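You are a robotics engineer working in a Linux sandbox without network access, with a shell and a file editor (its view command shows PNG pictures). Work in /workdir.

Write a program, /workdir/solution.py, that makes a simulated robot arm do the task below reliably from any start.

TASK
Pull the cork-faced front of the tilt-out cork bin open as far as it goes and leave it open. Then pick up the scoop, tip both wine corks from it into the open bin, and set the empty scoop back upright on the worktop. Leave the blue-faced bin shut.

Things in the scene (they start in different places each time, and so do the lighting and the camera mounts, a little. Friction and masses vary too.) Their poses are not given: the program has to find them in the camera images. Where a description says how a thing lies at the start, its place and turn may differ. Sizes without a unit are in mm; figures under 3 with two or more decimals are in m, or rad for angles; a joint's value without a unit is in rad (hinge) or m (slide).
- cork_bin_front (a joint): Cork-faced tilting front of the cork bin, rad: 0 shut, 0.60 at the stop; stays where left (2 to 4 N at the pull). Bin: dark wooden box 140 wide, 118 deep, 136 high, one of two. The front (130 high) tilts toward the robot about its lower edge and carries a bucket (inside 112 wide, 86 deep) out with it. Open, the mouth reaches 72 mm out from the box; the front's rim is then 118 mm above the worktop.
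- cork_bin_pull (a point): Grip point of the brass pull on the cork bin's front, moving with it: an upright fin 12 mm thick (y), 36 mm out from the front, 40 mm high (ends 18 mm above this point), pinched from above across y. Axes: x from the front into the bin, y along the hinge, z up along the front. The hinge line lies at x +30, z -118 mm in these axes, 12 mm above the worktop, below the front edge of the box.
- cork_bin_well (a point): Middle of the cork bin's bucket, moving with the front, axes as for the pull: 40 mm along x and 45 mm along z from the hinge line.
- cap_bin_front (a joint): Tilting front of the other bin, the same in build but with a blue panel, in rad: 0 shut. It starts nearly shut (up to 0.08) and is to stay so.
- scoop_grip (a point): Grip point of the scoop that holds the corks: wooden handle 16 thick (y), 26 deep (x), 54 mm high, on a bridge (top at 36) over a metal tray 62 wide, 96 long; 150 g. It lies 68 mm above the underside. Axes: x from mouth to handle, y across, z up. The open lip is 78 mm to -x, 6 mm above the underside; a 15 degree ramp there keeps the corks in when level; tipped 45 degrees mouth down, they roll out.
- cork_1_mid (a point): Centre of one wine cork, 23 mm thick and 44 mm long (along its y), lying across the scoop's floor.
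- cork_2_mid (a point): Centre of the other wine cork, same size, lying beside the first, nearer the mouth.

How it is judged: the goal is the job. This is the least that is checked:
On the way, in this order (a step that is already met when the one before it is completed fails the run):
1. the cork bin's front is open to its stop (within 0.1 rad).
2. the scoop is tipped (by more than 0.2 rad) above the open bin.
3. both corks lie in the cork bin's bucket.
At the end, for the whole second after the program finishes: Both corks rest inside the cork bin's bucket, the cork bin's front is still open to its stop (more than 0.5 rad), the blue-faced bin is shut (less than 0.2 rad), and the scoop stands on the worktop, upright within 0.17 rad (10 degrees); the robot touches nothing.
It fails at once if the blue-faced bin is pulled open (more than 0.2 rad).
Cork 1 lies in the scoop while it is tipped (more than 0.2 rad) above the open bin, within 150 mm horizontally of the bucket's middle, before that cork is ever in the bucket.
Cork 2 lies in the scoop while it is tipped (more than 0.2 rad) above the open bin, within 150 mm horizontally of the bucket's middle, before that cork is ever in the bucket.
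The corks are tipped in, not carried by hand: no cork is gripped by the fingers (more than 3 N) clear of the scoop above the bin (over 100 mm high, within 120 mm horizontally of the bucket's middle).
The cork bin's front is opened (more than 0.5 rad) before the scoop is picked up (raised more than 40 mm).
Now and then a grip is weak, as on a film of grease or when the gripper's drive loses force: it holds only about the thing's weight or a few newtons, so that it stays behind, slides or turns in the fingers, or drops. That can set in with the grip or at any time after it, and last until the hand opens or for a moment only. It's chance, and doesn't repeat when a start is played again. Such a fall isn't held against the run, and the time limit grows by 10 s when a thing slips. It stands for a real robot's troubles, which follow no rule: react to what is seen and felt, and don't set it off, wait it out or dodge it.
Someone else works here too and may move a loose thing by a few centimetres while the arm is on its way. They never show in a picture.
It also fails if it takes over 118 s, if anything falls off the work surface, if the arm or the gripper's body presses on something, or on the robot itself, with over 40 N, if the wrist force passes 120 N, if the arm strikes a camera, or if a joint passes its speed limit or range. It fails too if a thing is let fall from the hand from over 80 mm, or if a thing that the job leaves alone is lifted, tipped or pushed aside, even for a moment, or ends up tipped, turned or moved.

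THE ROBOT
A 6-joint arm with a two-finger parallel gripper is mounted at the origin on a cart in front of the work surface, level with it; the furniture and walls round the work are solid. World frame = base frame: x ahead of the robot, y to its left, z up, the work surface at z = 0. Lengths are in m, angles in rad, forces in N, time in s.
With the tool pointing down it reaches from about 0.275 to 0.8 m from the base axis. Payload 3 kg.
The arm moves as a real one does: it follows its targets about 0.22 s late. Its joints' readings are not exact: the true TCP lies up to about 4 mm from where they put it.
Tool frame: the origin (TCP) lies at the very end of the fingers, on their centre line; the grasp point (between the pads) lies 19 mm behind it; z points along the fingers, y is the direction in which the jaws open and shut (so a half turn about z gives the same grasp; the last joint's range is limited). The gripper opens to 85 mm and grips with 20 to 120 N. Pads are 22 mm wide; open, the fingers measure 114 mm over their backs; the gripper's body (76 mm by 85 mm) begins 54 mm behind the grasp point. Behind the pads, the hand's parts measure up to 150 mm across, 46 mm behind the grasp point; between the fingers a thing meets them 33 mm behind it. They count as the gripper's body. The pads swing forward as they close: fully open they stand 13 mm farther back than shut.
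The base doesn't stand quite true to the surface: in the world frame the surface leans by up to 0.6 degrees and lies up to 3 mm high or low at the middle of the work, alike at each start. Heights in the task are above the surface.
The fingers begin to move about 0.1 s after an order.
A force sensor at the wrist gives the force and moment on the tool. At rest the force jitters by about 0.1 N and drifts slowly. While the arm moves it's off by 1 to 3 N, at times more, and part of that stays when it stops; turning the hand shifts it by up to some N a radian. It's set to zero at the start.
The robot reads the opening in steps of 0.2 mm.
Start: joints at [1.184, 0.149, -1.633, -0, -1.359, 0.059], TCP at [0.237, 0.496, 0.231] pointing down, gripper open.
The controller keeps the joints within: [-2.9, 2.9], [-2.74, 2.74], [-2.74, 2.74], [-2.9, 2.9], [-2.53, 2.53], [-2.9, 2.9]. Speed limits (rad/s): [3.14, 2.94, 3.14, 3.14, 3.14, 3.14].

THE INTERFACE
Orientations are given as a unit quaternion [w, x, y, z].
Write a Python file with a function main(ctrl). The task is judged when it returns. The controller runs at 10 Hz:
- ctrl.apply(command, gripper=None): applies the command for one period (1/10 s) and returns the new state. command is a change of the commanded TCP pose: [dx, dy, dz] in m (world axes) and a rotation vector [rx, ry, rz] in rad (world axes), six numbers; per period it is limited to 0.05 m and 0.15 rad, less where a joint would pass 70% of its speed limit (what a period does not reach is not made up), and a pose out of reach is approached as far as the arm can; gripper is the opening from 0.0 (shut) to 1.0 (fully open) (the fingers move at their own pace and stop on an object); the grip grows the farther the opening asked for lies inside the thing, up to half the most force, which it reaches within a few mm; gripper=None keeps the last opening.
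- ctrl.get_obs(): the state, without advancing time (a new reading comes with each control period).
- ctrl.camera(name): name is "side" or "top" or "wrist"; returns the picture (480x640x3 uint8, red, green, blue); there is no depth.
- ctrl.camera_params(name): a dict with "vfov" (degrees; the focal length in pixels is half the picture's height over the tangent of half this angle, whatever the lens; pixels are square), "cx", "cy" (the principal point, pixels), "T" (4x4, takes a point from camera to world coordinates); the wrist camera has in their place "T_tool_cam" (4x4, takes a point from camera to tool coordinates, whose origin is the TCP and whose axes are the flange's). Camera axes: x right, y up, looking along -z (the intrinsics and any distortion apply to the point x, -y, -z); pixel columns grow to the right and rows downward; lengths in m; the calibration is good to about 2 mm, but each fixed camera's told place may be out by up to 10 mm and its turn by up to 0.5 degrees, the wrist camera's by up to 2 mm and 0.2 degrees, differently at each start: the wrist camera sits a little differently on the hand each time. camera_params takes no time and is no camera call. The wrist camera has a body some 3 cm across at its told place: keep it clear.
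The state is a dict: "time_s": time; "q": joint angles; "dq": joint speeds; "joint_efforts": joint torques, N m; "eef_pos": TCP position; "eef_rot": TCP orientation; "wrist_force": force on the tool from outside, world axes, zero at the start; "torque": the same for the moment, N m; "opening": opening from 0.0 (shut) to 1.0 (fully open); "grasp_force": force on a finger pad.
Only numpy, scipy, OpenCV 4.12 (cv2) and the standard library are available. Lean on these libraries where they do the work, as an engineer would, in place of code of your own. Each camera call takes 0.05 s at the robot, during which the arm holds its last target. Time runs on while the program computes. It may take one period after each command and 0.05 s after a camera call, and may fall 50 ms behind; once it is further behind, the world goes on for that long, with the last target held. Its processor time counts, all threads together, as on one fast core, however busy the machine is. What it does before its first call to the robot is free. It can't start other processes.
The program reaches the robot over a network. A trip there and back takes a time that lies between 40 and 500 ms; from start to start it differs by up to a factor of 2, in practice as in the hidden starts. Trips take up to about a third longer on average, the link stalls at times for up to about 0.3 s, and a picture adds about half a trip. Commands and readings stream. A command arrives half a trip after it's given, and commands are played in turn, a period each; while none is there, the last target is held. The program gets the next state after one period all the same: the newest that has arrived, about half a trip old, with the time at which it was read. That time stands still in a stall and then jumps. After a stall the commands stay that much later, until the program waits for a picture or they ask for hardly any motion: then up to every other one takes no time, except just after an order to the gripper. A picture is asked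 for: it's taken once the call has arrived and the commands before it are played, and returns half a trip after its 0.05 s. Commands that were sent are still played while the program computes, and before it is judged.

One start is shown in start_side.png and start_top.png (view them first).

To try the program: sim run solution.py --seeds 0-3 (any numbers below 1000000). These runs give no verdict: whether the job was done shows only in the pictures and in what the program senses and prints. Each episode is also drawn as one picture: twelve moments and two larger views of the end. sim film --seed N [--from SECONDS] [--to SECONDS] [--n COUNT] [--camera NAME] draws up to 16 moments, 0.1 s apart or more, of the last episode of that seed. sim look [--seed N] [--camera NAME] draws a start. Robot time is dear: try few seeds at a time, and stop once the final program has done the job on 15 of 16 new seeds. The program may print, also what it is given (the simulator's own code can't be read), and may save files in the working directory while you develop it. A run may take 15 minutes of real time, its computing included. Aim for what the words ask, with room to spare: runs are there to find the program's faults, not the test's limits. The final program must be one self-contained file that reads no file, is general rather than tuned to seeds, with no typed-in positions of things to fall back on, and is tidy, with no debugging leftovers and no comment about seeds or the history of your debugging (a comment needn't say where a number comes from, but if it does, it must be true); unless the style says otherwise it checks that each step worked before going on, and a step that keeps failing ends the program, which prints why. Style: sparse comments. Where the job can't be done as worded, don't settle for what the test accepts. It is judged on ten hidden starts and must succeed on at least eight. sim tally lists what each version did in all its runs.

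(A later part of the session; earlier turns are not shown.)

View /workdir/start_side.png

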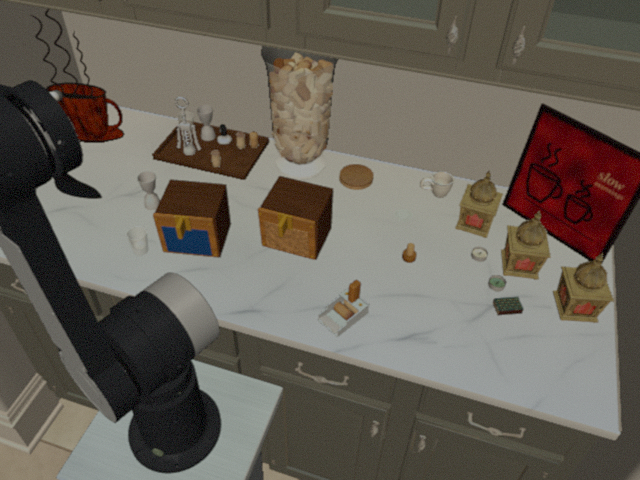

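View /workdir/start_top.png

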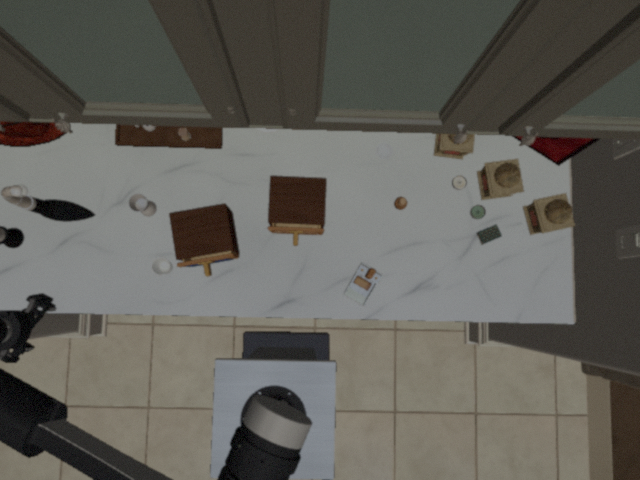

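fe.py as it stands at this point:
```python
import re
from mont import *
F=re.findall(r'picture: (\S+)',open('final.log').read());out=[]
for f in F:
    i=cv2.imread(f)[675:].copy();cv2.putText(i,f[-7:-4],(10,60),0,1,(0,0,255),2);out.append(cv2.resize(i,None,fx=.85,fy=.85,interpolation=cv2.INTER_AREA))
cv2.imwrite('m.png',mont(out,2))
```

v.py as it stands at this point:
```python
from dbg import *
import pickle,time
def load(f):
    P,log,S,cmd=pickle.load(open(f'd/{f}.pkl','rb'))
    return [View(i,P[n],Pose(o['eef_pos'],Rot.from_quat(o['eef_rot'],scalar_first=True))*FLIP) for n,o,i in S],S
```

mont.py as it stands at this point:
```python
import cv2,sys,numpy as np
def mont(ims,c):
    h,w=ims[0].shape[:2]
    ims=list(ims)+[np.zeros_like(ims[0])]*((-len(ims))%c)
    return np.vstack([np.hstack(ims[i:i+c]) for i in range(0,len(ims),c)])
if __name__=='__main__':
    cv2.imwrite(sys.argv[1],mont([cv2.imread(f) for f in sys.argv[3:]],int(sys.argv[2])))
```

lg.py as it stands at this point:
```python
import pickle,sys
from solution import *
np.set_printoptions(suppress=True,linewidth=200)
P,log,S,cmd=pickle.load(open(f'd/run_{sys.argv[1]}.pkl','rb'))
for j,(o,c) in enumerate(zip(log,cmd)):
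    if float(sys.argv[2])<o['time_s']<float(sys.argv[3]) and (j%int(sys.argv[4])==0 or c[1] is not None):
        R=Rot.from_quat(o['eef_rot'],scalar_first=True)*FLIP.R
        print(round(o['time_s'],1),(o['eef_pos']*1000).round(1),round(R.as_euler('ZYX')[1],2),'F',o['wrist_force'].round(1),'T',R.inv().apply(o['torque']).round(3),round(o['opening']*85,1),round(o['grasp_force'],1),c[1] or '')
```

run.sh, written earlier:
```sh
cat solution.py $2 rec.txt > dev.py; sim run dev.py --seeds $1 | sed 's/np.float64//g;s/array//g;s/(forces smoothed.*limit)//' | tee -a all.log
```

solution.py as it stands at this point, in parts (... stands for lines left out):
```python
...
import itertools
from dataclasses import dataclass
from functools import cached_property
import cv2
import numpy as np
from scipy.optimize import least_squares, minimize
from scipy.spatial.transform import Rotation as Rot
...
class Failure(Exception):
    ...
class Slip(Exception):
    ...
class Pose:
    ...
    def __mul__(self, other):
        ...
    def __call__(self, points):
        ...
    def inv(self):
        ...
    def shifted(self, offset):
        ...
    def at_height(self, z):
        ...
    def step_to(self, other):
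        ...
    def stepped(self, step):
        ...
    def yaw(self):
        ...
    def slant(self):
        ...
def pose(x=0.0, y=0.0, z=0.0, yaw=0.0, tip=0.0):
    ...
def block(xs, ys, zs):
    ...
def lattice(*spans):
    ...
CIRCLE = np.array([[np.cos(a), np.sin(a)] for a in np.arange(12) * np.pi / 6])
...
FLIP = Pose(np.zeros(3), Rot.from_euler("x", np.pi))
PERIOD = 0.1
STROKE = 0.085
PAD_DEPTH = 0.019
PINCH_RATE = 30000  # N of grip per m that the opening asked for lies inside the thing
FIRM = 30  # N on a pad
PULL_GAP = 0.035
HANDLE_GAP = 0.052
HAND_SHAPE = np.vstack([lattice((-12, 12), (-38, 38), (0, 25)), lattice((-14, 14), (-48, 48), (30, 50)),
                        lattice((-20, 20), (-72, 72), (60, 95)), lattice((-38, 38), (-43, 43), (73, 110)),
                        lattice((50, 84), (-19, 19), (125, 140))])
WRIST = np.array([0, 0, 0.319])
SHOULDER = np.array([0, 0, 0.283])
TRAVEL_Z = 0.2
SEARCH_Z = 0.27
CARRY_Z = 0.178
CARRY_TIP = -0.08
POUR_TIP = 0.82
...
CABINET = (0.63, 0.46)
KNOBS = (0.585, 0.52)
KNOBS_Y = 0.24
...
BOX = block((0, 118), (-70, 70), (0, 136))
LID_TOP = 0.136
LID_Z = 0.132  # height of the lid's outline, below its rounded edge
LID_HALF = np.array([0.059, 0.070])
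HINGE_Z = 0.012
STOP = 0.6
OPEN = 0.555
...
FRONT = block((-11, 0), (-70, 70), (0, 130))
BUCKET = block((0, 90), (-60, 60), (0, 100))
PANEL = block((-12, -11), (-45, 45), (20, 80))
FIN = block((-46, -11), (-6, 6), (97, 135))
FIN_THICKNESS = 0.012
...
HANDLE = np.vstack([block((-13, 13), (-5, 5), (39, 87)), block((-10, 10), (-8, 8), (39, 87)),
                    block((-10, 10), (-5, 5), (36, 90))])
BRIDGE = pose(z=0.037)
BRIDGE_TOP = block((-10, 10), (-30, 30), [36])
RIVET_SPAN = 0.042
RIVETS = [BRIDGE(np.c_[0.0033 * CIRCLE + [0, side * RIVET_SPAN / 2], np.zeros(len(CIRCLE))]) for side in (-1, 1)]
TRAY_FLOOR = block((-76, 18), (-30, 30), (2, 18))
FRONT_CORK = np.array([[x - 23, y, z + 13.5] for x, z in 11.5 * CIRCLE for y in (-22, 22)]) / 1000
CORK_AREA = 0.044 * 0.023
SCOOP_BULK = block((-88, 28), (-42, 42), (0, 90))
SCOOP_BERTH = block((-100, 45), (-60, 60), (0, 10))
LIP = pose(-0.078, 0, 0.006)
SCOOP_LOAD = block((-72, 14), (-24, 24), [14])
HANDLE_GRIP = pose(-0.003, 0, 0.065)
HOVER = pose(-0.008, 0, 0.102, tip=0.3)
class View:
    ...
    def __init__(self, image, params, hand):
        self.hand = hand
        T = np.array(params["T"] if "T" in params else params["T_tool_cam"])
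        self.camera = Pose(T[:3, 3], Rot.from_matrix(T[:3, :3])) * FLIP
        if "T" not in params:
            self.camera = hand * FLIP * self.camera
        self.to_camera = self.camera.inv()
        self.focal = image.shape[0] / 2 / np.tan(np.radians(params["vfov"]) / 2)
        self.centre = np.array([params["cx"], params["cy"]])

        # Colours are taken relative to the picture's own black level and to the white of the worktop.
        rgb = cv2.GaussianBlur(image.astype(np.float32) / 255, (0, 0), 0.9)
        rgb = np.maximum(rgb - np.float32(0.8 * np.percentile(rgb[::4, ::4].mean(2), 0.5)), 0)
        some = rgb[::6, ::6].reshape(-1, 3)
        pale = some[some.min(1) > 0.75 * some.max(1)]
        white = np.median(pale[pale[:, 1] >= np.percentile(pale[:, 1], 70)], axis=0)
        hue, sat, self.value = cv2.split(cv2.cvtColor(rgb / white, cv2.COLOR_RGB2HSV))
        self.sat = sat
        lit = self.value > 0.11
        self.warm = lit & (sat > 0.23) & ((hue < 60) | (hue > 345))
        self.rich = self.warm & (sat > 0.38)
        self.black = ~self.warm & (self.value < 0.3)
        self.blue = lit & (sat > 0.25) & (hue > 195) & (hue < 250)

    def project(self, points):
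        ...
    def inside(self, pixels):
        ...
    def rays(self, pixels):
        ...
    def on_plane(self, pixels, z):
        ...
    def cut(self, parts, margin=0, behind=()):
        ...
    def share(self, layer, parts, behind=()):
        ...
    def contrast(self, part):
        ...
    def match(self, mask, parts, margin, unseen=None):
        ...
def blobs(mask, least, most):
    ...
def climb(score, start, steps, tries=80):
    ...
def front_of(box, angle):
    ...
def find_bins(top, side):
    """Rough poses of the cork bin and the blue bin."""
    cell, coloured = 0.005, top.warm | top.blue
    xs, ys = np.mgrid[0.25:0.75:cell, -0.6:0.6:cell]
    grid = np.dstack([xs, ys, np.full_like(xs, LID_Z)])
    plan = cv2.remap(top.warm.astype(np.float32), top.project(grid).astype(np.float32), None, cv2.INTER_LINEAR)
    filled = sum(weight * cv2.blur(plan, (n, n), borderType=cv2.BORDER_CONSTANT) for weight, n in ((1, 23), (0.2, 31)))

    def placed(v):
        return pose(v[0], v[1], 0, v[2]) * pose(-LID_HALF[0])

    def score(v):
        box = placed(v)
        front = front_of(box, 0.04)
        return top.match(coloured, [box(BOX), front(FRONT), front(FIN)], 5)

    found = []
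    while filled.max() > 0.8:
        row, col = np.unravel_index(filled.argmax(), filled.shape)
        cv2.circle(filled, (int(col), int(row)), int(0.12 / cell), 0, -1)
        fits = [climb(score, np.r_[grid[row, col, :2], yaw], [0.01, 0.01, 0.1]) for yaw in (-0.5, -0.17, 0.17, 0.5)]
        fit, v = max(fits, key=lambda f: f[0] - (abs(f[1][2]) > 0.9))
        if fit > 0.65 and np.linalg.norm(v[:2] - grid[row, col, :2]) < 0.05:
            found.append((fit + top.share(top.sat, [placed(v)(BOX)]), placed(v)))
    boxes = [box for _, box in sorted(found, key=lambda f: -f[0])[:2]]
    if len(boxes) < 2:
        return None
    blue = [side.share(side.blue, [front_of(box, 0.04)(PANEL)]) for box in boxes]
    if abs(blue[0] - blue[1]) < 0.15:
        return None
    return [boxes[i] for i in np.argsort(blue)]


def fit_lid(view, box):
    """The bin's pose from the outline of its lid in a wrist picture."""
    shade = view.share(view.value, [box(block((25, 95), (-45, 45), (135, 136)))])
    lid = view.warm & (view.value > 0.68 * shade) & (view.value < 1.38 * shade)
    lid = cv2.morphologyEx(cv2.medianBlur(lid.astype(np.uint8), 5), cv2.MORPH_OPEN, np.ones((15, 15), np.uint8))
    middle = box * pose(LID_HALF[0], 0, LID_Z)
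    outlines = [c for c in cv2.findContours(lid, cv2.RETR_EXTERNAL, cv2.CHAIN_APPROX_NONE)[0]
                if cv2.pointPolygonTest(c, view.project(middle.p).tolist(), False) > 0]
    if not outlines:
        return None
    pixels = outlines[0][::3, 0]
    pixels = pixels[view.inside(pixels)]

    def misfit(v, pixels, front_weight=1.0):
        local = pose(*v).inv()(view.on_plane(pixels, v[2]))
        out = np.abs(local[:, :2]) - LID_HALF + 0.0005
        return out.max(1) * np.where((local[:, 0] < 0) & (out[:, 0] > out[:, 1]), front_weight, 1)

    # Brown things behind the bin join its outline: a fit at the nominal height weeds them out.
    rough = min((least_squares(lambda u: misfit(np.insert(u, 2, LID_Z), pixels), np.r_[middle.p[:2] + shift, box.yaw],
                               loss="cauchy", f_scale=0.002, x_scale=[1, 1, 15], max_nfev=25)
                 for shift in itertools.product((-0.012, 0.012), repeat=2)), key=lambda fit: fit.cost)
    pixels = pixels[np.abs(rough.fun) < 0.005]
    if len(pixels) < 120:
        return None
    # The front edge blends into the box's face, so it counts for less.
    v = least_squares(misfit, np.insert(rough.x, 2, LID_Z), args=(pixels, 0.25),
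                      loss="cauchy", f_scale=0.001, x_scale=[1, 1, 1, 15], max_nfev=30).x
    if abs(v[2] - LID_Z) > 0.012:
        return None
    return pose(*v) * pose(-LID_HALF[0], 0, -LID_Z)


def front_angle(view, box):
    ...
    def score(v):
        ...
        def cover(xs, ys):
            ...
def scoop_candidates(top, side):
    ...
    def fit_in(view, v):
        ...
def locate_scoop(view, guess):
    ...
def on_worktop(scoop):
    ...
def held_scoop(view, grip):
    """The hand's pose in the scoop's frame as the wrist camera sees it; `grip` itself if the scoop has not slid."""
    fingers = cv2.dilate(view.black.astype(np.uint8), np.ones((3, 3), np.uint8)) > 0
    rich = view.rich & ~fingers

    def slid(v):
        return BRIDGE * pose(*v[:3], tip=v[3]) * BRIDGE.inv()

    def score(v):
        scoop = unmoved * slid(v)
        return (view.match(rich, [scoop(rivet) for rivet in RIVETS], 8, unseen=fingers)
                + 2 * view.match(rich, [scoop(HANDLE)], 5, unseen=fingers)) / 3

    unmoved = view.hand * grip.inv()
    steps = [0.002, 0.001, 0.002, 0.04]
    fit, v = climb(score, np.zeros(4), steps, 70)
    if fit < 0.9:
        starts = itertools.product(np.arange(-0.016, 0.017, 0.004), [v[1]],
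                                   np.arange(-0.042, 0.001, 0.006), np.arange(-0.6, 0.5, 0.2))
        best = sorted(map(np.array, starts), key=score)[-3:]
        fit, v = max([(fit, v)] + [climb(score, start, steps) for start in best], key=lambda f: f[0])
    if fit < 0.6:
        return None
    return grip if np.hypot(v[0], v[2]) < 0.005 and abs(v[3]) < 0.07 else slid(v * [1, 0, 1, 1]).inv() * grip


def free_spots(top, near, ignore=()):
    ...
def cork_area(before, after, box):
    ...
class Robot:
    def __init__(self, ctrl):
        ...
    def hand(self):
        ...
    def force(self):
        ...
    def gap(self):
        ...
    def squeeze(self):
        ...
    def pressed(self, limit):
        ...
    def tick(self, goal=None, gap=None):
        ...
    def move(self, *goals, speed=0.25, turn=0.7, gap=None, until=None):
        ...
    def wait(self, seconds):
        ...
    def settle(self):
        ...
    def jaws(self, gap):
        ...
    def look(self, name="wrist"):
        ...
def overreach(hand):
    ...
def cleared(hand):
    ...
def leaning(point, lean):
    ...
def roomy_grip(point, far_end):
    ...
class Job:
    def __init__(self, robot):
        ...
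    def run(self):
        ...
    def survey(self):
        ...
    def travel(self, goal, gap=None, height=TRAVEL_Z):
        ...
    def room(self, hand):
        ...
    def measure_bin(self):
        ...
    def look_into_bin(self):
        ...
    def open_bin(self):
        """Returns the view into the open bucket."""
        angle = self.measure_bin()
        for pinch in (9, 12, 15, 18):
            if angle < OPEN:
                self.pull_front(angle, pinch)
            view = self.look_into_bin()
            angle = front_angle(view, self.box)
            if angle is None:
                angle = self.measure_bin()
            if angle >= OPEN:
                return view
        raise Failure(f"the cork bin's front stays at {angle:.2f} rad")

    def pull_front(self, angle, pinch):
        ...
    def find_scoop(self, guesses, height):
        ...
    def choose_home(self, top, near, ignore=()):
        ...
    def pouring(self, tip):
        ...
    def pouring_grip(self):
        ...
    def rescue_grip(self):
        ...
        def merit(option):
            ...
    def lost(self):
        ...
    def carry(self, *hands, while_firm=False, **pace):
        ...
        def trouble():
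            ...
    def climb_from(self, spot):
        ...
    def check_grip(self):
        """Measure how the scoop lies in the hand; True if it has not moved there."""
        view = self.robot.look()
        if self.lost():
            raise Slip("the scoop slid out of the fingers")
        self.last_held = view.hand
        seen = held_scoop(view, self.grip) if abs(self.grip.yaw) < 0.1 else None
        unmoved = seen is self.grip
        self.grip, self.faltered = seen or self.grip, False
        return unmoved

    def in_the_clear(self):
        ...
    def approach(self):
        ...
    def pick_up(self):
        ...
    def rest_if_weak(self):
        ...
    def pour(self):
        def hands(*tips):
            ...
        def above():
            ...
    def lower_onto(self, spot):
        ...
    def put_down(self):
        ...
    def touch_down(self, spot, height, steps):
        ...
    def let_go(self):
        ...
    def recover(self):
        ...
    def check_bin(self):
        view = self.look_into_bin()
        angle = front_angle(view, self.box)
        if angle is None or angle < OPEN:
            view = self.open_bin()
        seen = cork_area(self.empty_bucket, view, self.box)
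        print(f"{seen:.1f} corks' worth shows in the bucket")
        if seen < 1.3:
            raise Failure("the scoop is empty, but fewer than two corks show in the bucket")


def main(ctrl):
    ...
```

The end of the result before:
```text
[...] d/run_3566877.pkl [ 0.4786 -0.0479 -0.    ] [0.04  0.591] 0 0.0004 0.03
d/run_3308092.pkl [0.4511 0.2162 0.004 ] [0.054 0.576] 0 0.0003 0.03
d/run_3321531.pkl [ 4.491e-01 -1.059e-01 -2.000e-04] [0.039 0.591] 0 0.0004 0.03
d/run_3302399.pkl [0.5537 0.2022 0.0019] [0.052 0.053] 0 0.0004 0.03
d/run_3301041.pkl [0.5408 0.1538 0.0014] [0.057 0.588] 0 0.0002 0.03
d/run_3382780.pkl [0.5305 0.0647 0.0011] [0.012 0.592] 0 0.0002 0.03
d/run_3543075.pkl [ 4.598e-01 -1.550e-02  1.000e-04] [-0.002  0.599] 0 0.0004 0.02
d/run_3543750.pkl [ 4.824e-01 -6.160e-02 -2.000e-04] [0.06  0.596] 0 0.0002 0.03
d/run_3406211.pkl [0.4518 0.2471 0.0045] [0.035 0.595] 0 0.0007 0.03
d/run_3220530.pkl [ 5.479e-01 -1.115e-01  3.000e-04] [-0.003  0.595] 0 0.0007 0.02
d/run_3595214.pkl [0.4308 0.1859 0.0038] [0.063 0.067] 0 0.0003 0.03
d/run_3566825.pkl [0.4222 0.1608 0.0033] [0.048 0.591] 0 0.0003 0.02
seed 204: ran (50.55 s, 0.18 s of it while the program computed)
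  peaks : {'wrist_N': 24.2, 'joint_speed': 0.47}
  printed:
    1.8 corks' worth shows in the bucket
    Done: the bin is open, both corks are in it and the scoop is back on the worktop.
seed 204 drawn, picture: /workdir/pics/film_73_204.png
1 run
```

```bash
cd /workdir; python3 - <<'E'
s=open('dbg.py').read()
a='''            angle = front_angle(view, self.box)
            if angle is None:
                angle = self.measure_bin()
            if angle >= OPEN:
'''
assert a in s
s=s.replace(a,'''            before, angle = angle, front_angle(view, self.box)
            if angle is None:
                angle = self.measure_bin()
            goes_no_farther = angle > OPEN - 0.03 and abs(angle - before) < 0.015
            if angle >= OPEN or goes_no_farther:
''')
open('dbg.py','w').write(s)
E
sed '/print("DBG/d' dbg.py > solution.py; md5sum solution.py; sim run solution.py --seeds 300-307 | sed 's/(forces smoothed.*limit)//' | tee final.log | grep -v -e drawn -e printed; python3 fe.py
```

View /workdir/m.png

```text
9c37a8684eeeb49575eee0232de1fcfc  solution.py
seed 300: ran (51.28 s, 0.19 s of it while the program computed)
  peaks : {'wrist_N': 28.86, 'joint_speed': 0.28}
    1.8 corks' worth shows in the bucket
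    Done: the bin is open, both corks are in it and the scoop is back on the worktop.
seed 301: ran (22.82 s, 0.19 s of it while the program computed)
  peaks : {'wrist_N': 23.67, 'joint_speed': 0.36}
    Stopped: cannot find the scoop with its handle up.
seed 302: ran (52.73 s, 0.18 s of it while the program computed)
  peaks : {'wrist_N': 37.62, 'joint_speed': 0.33}
    1.7 corks' worth shows in the bucket
    Done: the bin is open, both corks are in it and the scoop is back on the worktop.
seed 303: ran (53.74 s, 0.18 s of it while the program computed)
  peaks : {'wrist_N': 37.86, 'joint_speed': 0.51}
    2.2 corks' worth shows in the bucket
    Done: the bin is open, both corks are in it and the scoop is back on the worktop.
seed 304: ran (56.26 s, 0.2 s of it while the program computed)
  peaks : {'wrist_N': 35.71, 'joint_speed': 0.34}
    1.9 corks' worth shows in the bucket
    Done: the bin is open, both corks are in it and the scoop is back on the worktop.
seed 305: ran (47.77 s, 0.34 s of it while the program computed)
  peaks : {'wrist_N': 25.75, 'joint_speed': 0.31}
    2.3 corks' worth shows in the bucket
    Done: the bin is open, both corks are in it and the scoop is back on the worktop.
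seed 306: ran (53.0 s, 0.17 s of it while the program computed)
  peaks : {'wrist_N': 30.5, 'joint_speed': 0.28}
    1.6 corks' worth shows in the bucket
    Done: the bin is open, both corks are in it and the scoop is back on the worktop.
seed 307: ran (55.14 s, 0.19 s of it while the program computed)
  peaks : {'wrist_N': 46.75, 'joint_speed': 0.41}
    1.9 corks' worth shows in the bucket
    Done: the bin is open, both corks are in it and the scoop is back on the worktop.
8 run
```

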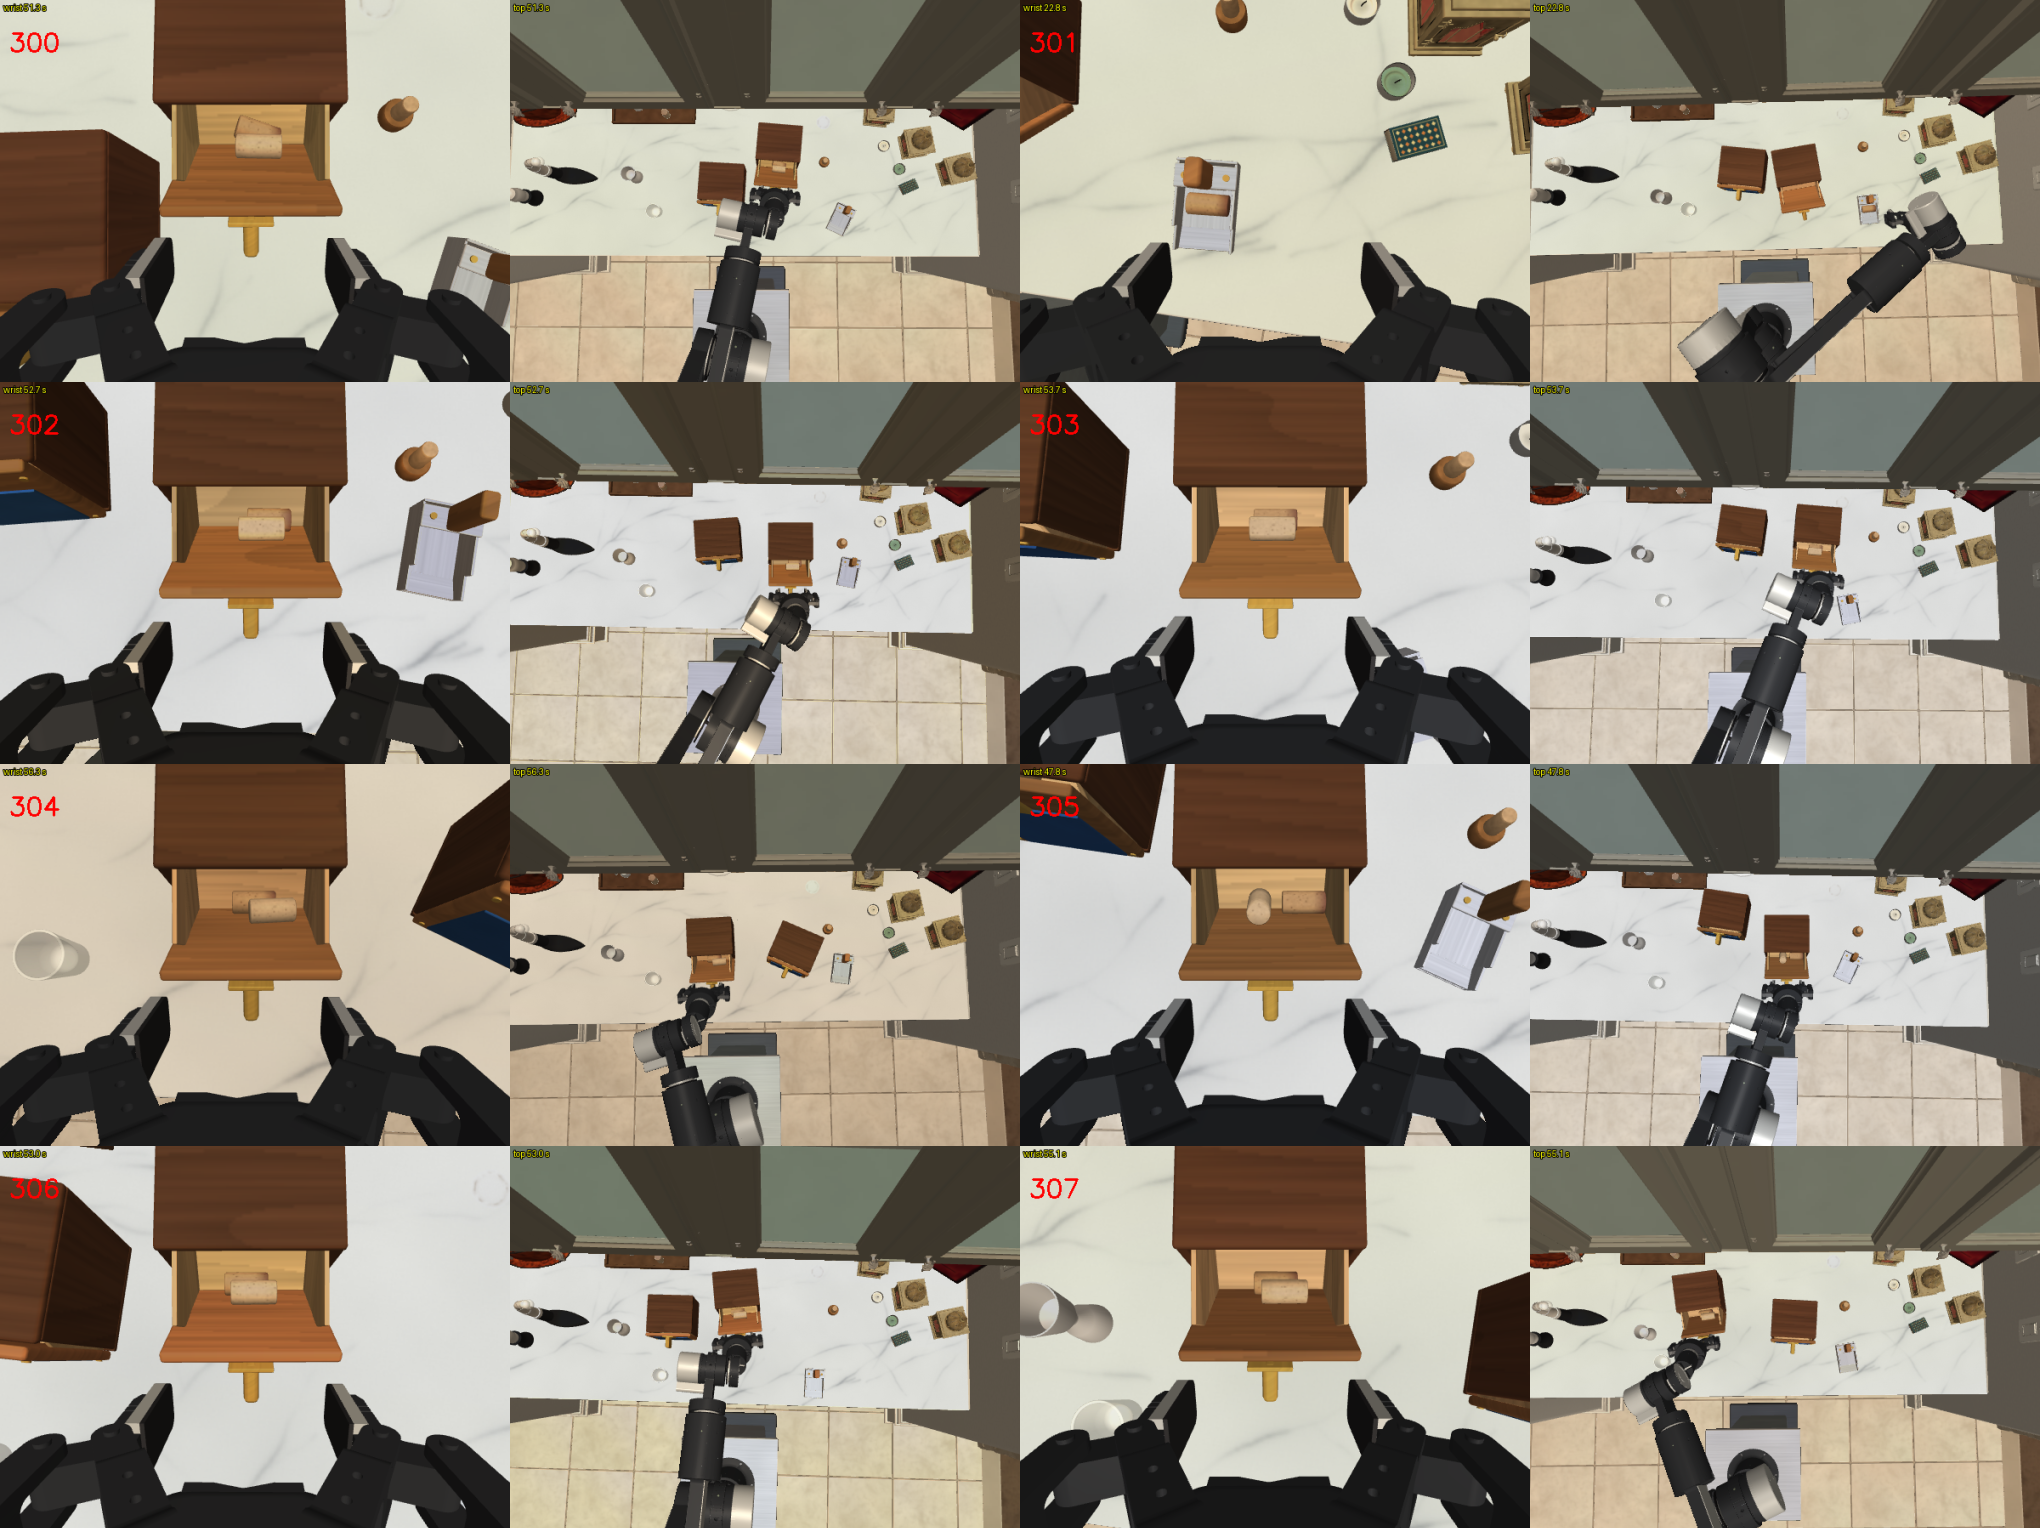

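```bash
cd /workdir; sh run.sh 301; k=$(grep REC all.log | tail -1 | awk '{print $2}'); cp d/run_$k.pkl d/glare.pkl; python3 -c "
from v import *
from mont import mont
V,S=load('glare');out=[]
for j in(4,5):
    v=V[j];out+=[cv2.resize(i[160:340,220:460],(640,480),interpolation=cv2.INTER_NEAREST) for i in(S[j][2][:,:,::-1],np.uint8(np.dstack([v.sat,v.rich,v.warm])*255),np.uint8(np.dstack([v.sat]*3)*255))]
    print([(c.round(),a,v.sat[int(c[1]+.5),int(c[0]+.5)]) for c,a in blobs(v.warm,5,500) if 250<c[0]<420 and 150<c[1]<300])
cv2.imwrite('m.png',mont(out+[S[j][2][:,:,::-1] for j in (2,3,4)],3))"
```

View /workdir/m.png

```text
seed 301: ran (22.82 s, 0.17 s of it while the program computed)
  peaks : {'wrist_N': 23.65, 'joint_speed': 0.36}
  printed:
    REC 3351380
    DBG bins [(1.44), (1.47)] [0.  0.8]
    DBG cands [((1.36), ([ 0.413, -0.364]), (0.16)), ((0.95), ([ 0.583, -0.34 ]), (2.4))]
    DBG front 0.82 [ 0.035  -0.0003]
    DBG pinch 0.0117 0.012 12.2 [-1.4  3.7  0.2]
    DBG front 0.57 [0.5776 0.    ]
    DBG rivets -0.29 [ 0.5189 -0.2305  0.0985] [-0.65 -1.1  -0.  ]
    Stopped: cannot find the scoop with its handle up.
seed 301 drawn, picture: /workdir/pics/film_82_301.png
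1 run
[(array([277., 219.]), np.int32(49), np.float32(0.36286297)), (array([330., 223.]), np.int32(53), np.float32(0.38053823))]
[(array([340., 219.]), np.int32(46), np.float32(0.37132373)), (array([393., 224.]), np.int32(59), np.float32(0.60941607))]
```

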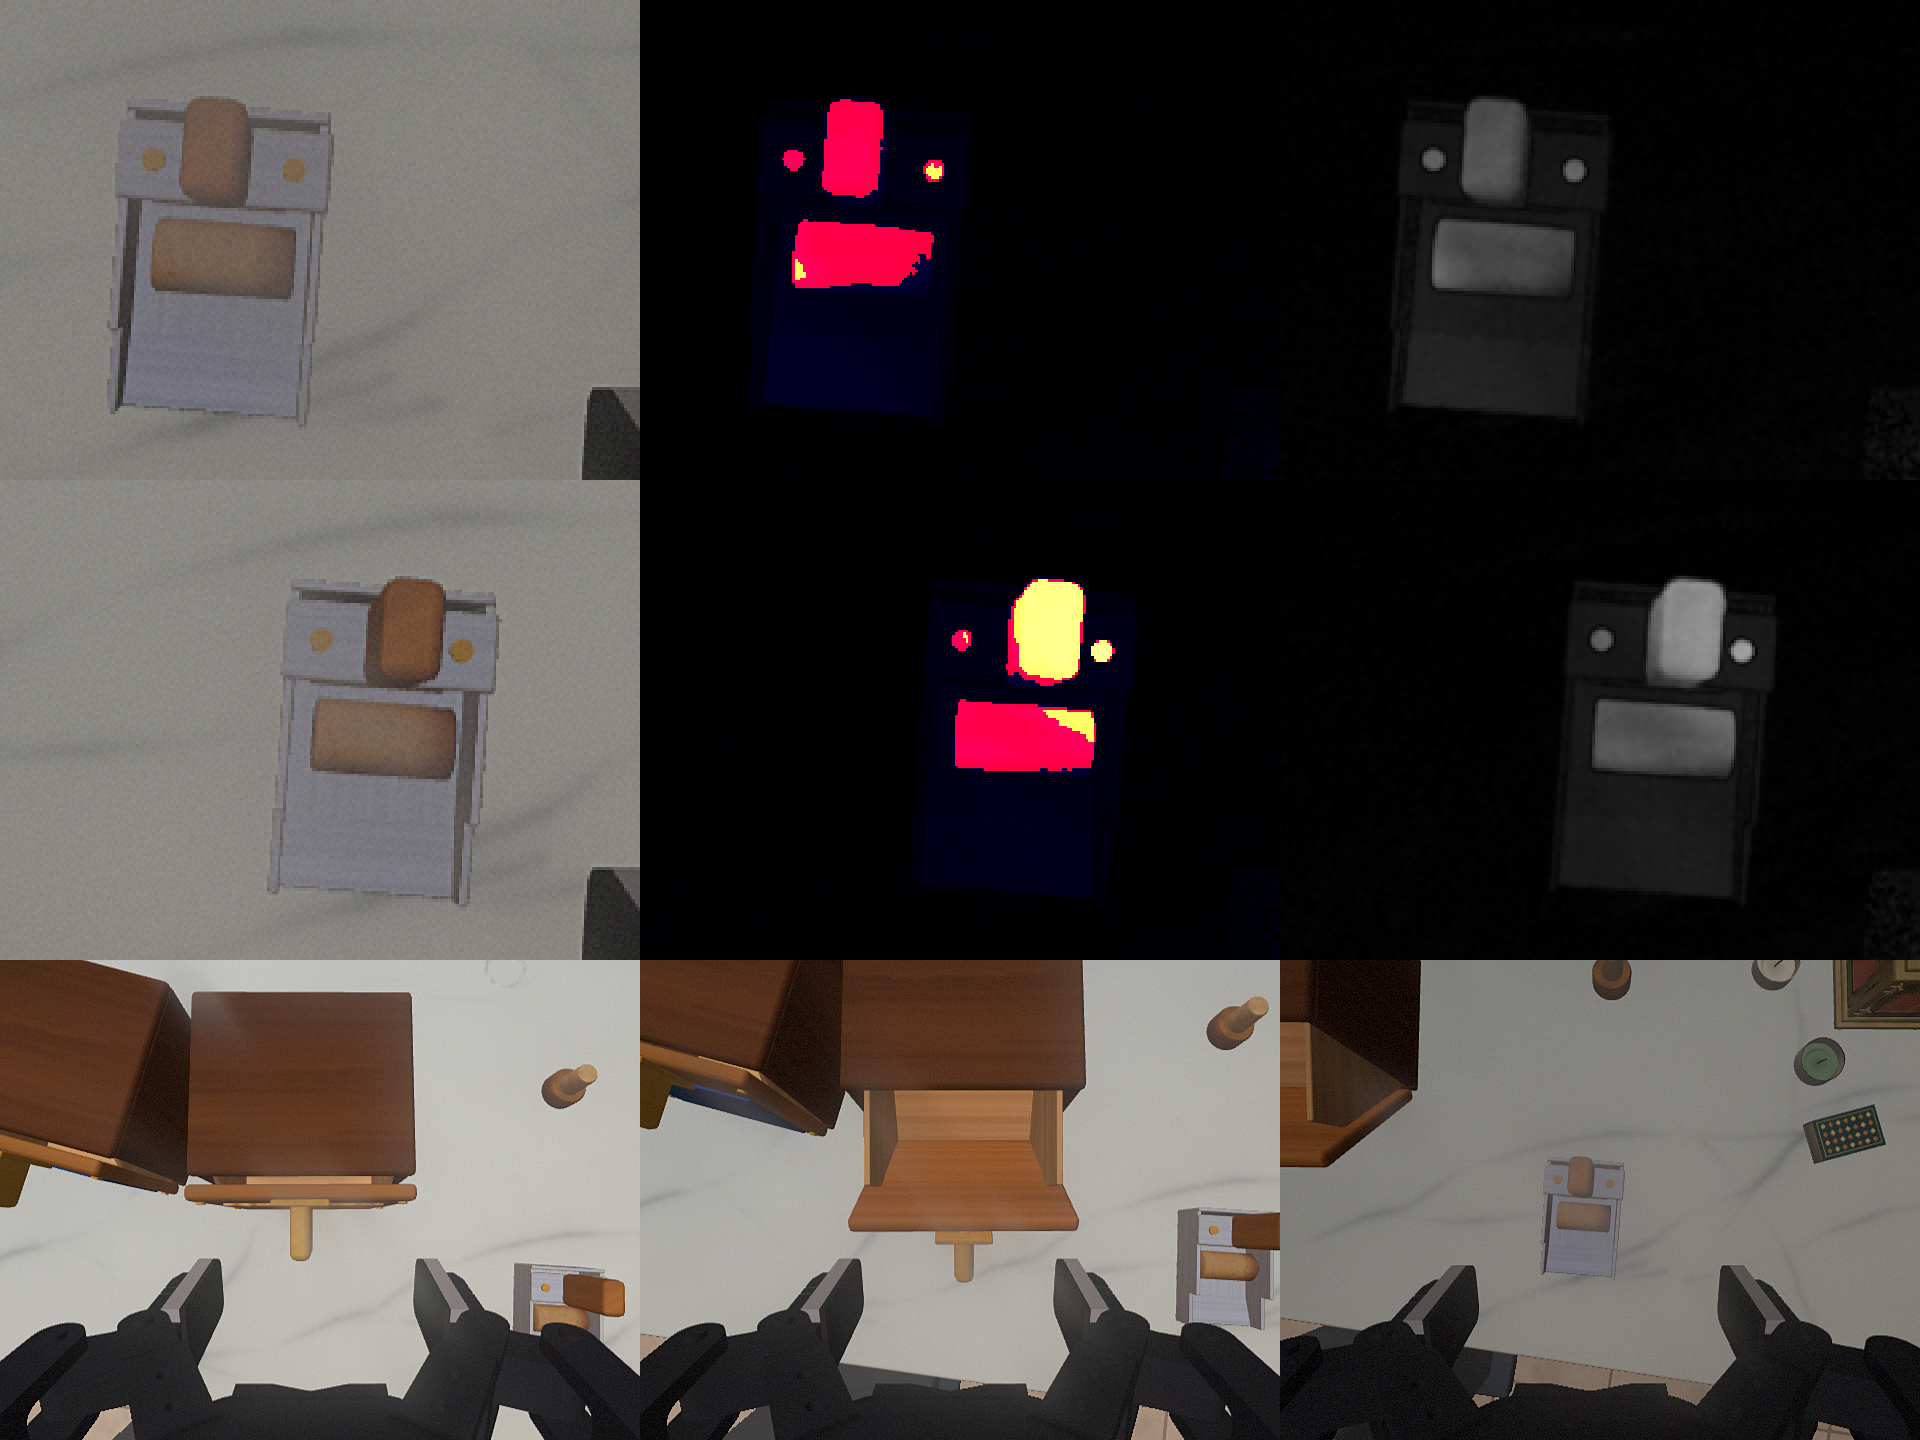

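```bash
cd /workdir; cat > smudge.py <<'E'
import sys,importlib,pickle,glob,io,contextlib,collections
globals().update({k:v for k,v in vars(importlib.import_module(sys.argv[1])).items() if k[0]!='_'})
rng=np.random.default_rng(1);C=collections.defaultdict(list);Y,X=np.mgrid[:480,:640]
for f in sorted(glob.glob('d/run_*')):
    P,log,S,cmd=pickle.load(open(f,'rb'))
    if '3595214' in f:continue
    def V(j,at=None,a=0):
        n,o,i=S[j];h=Pose(o['eef_pos'],Rot.from_quat(o['eef_rot'],scalar_first=True))*FLIP
        if a:
            c=View(i,P[n],h).project(at)+rng.normal(0,25,2);w=a*np.exp(-(((X-c[0])**2+(Y-c[1])**2)/rng.uniform(60,120)**2)**2)[...,None]
            i=np.uint8(i*(1-w)+w*np.percentile(i[::5,::5].reshape(-1,3),80,axis=0))
        return View(i,P[n],h)
    with contextlib.redirect_stdout(io.StringIO()):
        B=find_bins(V(0),V(1));b=fit_lid(V(2),B[0]);g=scoop_candidates(V(0),V(1))[0]
        s=locate_scoop(V(4),g);an=front_angle(V(3),b)
        if '3351380' in f:C['real'].append(s is not None);continue
        H=[j for j,x in enumerate(S) if x[0]=='wrist' and x[1]['grasp_force']>50 and x[1]['opening']<.2][:2]
        for a in(0,.3,.45,.55):
            for at in(B[0].p,B[1].p):
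                r=find_bins(V(0,at,a),V(1,at,a));C['bins',a].append(bool(r) and np.linalg.norm(r[0].p-b.p)<.03 and abs(r[0].yaw-b.yaw)<.2)
                r=fit_lid(V(2,b([rng.uniform(0,.12),rng.uniform(-.07,.07),.13]),a),B[0]);C['lid',a].append(bool(r) and np.linalg.norm(r.p-b.p)<.003)
            r=scoop_candidates(V(0,g.p,a),V(1,g.p,a));C['cand',a].append(bool(r) and np.linalg.norm(r[0].p-g.p)<.02 and abs(r[0].yaw-g.yaw)<.6)
            r=front_angle(V(3,b([-.1,0,.1]),a),b);C['angle',a].append(r is not None and abs(r-an)<.02)
            if s:
                for j in(4,5):
                    r=locate_scoop(V(j,s.p,a),g);C['rivet',a].append(bool(r) and np.linalg.norm(r.p-s.p)<.004)
                for j in H:
                    gr=pose(-.003 if s.inv()(S[H[0]][1]['eef_pos'])[0]<-.0015 else 0,0,.046)
                    r=held_scoop(V(j,S[j][1]['eef_pos'],a),gr);C['held',a].append(r is gr);C['held not wrong',a].append(r is gr or r is None)
for k in sorted(C,key=str):print(k,sum(C[k]),'/',len(C[k]),end=' | ')
print()
E
python3 - <<'E'
s=open('dbg.py').read()
def rep(a,b):
    global s
    assert a in s,a
    s=s.replace(a,b)
rep('''        self.warm = lit & (sat > 0.23) & ((hue < 60) | (hue > 345))
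        self.rich = self.warm & (sat > 0.38)
''','''        # Smudges on a lens wash colours out, so the thresholds follow the strongest colour nearby.
        warmth = sat * (lit & ((hue < 60) | (hue > 345)))
        peak = cv2.dilate(cv2.blur(warmth, (3, 3)), np.ones((31, 31), np.uint8))
        self.warm = (peak > 0.17) & (warmth > np.clip(0.36 * peak, 0.11, 0.23))
        self.rich = self.warm & (warmth > np.minimum(0.5 * peak, 0.38))
''')
rep("(sat > 0.25) & (hue > 195)","(sat > 0.12) & (hue > 195)")
rep("top.warm | top.blue","top.warm | (top.blue & (top.value < 0.7))")
rep("(self.value < 0.3)","(self.value < 0.55)")
rep('''    shade = view.share(view.value, [box(block((25, 95), (-45, 45), (135, 136)))])
    lid = view.warm & (view.value > 0.68 * shade) & (view.value < 1.38 * shade)
''','''    unhazed = view.value * (0.4 + 0.6 * view.sat)
    shade = view.share(unhazed, [box(block((25, 95), (-45, 45), (135, 136)))])
    lid = view.warm & (unhazed > 0.68 * shade) & (unhazed < 1.38 * shade)
''')
rep('''    fit, v = climb(score, np.zeros(4), steps, 70)
    if fit < 0.9:
''','''    play = np.array([0.003, 0.004, 0.003, 0.05])
    in_place, _ = climb(lambda v: score(np.clip(v, -play, play)), np.zeros(4), steps, 50)
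    fit, v = climb(score, np.zeros(4), steps, 70)
    if fit < 0.9:
''')
rep('''    return grip if np.hypot(v[0], v[2]) < 0.005 and abs(v[3]) < 0.07 else slid(v * [1, 0, 1, 1]).inv() * grip''','''    return slid(v * [1, 0, 1, 1]).inv() * grip if fit > in_place + 0.06 else grip''')
open('dbg.py','w').write(s)
E
python3 smudge.py solution > a.txt & python3 smudge.py dbg; wait; echo OLD; cat a.txt; python3 lg.py 3220530 24 31 2 | awk '$NF>0' | cut -c1-200 | head -20
```

```text
('angle', 0) 19 / 19 | ('angle', 0.3) 19 / 19 | ('angle', 0.45) 19 / 19 | ('angle', 0.55) 19 / 19 | ('bins', 0) 38 / 38 | ('bins', 0.3) 38 / 38 | ('bins', 0.45) 34 / 38 | ('bins', 0.55) 26 / 38 | ('cand', 0) 19 / 19 | ('cand', 0.3) 19 / 19 | ('cand', 0.45) 19 / 19 | ('cand', 0.55) 17 / 19 | ('held not wrong', 0) 30 / 32 | ('held not wrong', 0.3) 27 / 32 | ('held not wrong', 0.45) 27 / 32 | ('held not wrong', 0.55) 31 / 32 | ('held', 0) 30 / 32 | ('held', 0.3) 27 / 32 | ('held', 0.45) 27 / 32 | ('held', 0.55) 31 / 32 | ('lid', 0) 38 / 38 | ('lid', 0.3) 38 / 38 | ('lid', 0.45) 37 / 38 | ('lid', 0.55) 38 / 38 | ('rivet', 0) 33 / 34 | ('rivet', 0.3) 33 / 34 | ('rivet', 0.45) 33 / 34 | ('rivet', 0.55) 33 / 34 | real 1 / 1 | 
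OLD
('angle', 0) 19 / 19 | ('angle', 0.3) 19 / 19 | ('angle', 0.45) 14 / 19 | ('angle', 0.55) 3 / 19 | ('bins', 0) 38 / 38 | ('bins', 0.3) 30 / 38 | ('bins', 0.45) 6 / 38 | ('bins', 0.55) 1 / 38 | ('cand', 0) 19 / 19 | ('cand', 0.3) 16 / 19 | ('cand', 0.45) 3 / 19 | ('cand', 0.55) 0 / 19 | ('held not wrong', 0) 26 / 32 | ('held not wrong', 0.3) 25 / 32 | ('held not wrong', 0.45) 25 / 32 | ('held not wrong', 0.55) 28 / 32 | ('held', 0) 26 / 32 | ('held', 0.3) 23 / 32 | ('held', 0.45) 3 / 32 | ('held', 0.55) 0 / 32 | ('lid', 0) 38 / 38 | ('lid', 0.3) 37 / 38 | ('lid', 0.45) 32 / 38 | ('lid', 0.55) 23 / 38 | ('rivet', 0) 33 / 34 | ('rivet', 0.3) 29 / 34 | ('rivet', 0.45) 17 / 34 | ('rivet', 0.55) 1 / 34 | real 0 / 1 | 
26.3 [ 412.2 -287.2   46.8] -0.08 F [-1.2 -0.2  1.9] T [0.161 0.266 0.01 ] 15.2 58.5 
26.5 [ 412.3 -287.2   46.8] -0.08 F [ 0.3  0.1 -0.6] T [ 0.064  0.039 -0.002] 15.5 43.3 
26.7 [ 412.3 -287.2   46.8] -0.08 F [ 0.1 -0.4 -0.8] T [ 0.001  0.057 -0.005] 15.7 10.1 
26.9 [ 412.2 -287.2   46.8] -0.08 F [ 0.3 -0.3 -1. ] T [0.001 0.058 0.002] 15.7 10.1 
27.1 [ 412.2 -287.2   46.8] -0.08 F [ 0.1 -0.4 -0.9] T [-0.004  0.061 -0.007] 15.7 10.1 
27.3 [ 412.3 -287.2   46.8] -0.08 F [ 0.1 -0.3 -1.1] T [-0.003  0.063 -0.006] 15.7 10.1 
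27.5 [ 411.5 -286.6   53.8] -0.08 F [ 0.1  0.1 -0.7] T [ 0.044  0.077 -0.007] 15.7 9.8 
27.6 [ 412.2 -287.4   63. ] -0.08 F [ 0.1 -0.5 -0.1] T [ 0.088  0.059 -0.007] 15.7 7.2 
27.9 [ 412.  -287.2   66.1] -0.08 F [ 0.4 -0.4 -0.7] T [-0.023  0.023 -0.003] 15.7 9.9 
28.9 [ 411.9 -287.1   66.6] -0.08 F [ 0.2 -0.3 -0.8] T [-0.017  0.084  0.002] 15.7 9.9 
29.1 [ 411.9 -287.2   66.6] -0.08 F [ 0.2 -0.4 -0.9] T [-0.017  0.081  0.   ] 15.7 9.9 
29.4 [ 411.9 -287.2   66.6] -0.08 F [ 0.2 -0.2 -0.9] T [-0.007  0.082  0.005] 15.7 9.9 
29.6 [ 412.  -287.2   67. ] -0.08 F [ 0.3 -0.1 -0.9] T [0.054 0.103 0.013] 15.7 9.9 
29.8 [ 413.5 -288.1   71. ] -0.09 F [ 0.5  0.1 -1.8] T [0.003 0.127 0.02 ] 14.5 62.5 
30.0 [ 414.  -286.6   71.4] -0.1 F [ 0.2 -0.  -1.6] T [0.008 0.088 0.027] 14.5 62.4 
30.1 [ 413.6 -285.8   70.9] -0.1 F [ 0.5 -0.3 -1.5] T [-0.013  0.079  0.017] 14.5 62.5 
30.4 [ 412.9 -286.3   70.6] -0.1 F [ 0.6  0.1 -0.6] T [ 0.044  0.108 -0.005] 14.5 62.5 
30.6 [ 412.4 -287.    70.6] -0.1 F [ 0.7 -0.3 -0.2] T [ 0.055  0.113 -0.007] 14.5 62.6 
30.8 [ 412.4 -287.2   70.4] -0.1 F [0.6 0.1 0.9] T [ 0.191  0.238 -0.043] 14.5 62.8 
30.9 [ 412.6 -287.3   70.2] -0.1 F [0.3 0.7 1.9] T [ 0.312  0.373 -0.077] 14.5 62.9 0.6117647058823529
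```

```bash
cd /workdir; python3 - <<'E'
s=open('dbg.py').read()
def rep(a,b):
    global s
    assert a in s,a
    s=s.replace(a,b)
rep("unmoved = seen is self.grip\n","unmoved = seen is self.grip or (seen is None and not self.faltered)\n")
rep("side.share(side.blue, [","side.share(1.0 * side.blue - side.warm, [");rep("abs(blue[0] - blue[1]) < 0.15","abs(blue[0] - blue[1]) < 0.35")
open('dbg.py','w').write(s)
s=open('smudge.py').read()
a=s.index("gr=pose(");b=s.index("\n",a)
s=s[:a]+"gr=s.shifted([0,0,.02]).inv()*V(H[0]).hand"+s[b:]
s=s.replace("C['held not wrong',a].append(r is gr or r is None)","r is gr or print('held',f,j,a,file=sys.stderr)").replace("np.linalg.norm(r.p-s.p)<.004)","np.linalg.norm(r.p-s.p)<.004);C['rivet',a][-1] or print('riv',f,j,a,file=sys.stderr)").replace("abs(r[0].yaw-b.yaw)<.2)","abs(r[0].yaw-b.yaw)<.2);C['bins',a][-1] or print('bin',a,r and ((r[0].p-b.p).round(3),r[0].yaw-b.yaw),file=sys.stderr)")
open('smudge.py','w').write(s)
E
python3 smudge.py dbg; python3 -c "
from v import *
for f,j,g in(('slip25',6,pose(z=.046)),('run_3220530',6,leaning(HANDLE_GRIP,.08)),('inj_3566877',10,leaning(HANDLE_GRIP,0))):
    V,S=load(f);r=held_scoop(V[j],g);print(r is g,r and r.p)
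V,S=load('inj_3543750');locate_scoop(V[10],pose(.45,-.06))
import glob,io,contextlib
o=[]
for f in glob.glob('d/run_*'):
    V,S=load(f[2:-4])
    if len(V)<11 or S[-2][0]!='wrist':continue
    with contextlib.redirect_stdout(io.StringIO()):s=locate_scoop(V[-2],V[-2].hand)
    if s:o.append(round(V[-2].share(V[-2].warm,[s(SCOOP_LOAD)],[s(HANDLE*[1.15,1.2,1]),s(BRIDGE_TOP)]),3))
print('empty',o)"
```

```text
('angle', 0) 19 / 19 | ('angle', 0.3) 19 / 19 | ('angle', 0.45) 19 / 19 | ('angle', 0.55) 19 / 19 | ('bins', 0) 38 / 38 | ('bins', 0.3) 38 / 38 | ('bins', 0.45) 36 / 38 | ('bins', 0.55) 28 / 38 | ('cand', 0) 19 / 19 | ('cand', 0.3) 19 / 19 | ('cand', 0.45) 19 / 19 | ('cand', 0.55) 17 / 19 | ('held', 0) 29 / 32 | ('held', 0.3) 29 / 32 | ('held', 0.45) 29 / 32 | ('held', 0.55) 29 / 32 | ('lid', 0) 38 / 38 | ('lid', 0.3) 38 / 38 | ('lid', 0.45) 37 / 38 | ('lid', 0.55) 38 / 38 | ('rivet', 0) 33 / 34 | ('rivet', 0.3) 33 / 34 | ('rivet', 0.45) 33 / 34 | ('rivet', 0.55) 33 / 34 | real 1 / 1 | 
DBG held 0.93 [-0.0015  0.001  -0.02   -0.0173]
False [0.00100725 0.         0.06598402]
DBG held 0.89 [-0.0004 -0.0006 -0.0207 -0.0244]
False [-0.00180032  0.          0.0667706 ]
DBG held 0.82 [-0.0149 -0.002  -0.0072 -0.179 ]
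False [0.00887238 0.         0.05506509]
DBG rivets -0.27 [0.5084 0.0969 0.0434] [1.55 0.5  0.  ]
DBG rivets 0.92 [ 0.4403 -0.06    0.0975] [0.01 0.58 0.  ]
empty [0.0, 0.0, 0.0, 0.0, 0.0, 0.0, 0.0, 0.0, 0.0, 0.0, 0.0, 0.0, 0.0]
held d/run_3301041.pkl 9 0
held d/run_3301041.pkl 10 0
held d/run_3301041.pkl 9 0.3
held d/run_3301041.pkl 10 0.3
held d/run_3301041.pkl 9 0.45
held d/run_3301041.pkl 10 0.45
held d/run_3301041.pkl 9 0.55
held d/run_3301041.pkl 10 0.55
riv d/run_3319390.pkl 5 0
riv d/run_3319390.pkl 5 0.3
riv d/run_3319390.pkl 5 0.45
bin 0.55 None
riv d/run_3319390.pkl 5 0.55
bin 0.55 None
bin 0.45 None
bin 0.55 None
bin 0.55 None
bin 0.55 None
bin 0.55 None
bin 0.55 None
bin 0.55 None
bin 0.45 None
bin 0.55 None
bin 0.55 None
held d/run_3566877.pkl 9 0
held d/run_3566877.pkl 9 0.3
held d/run_3566877.pkl 9 0.45
held d/run_3566877.pkl 9 0.55
```

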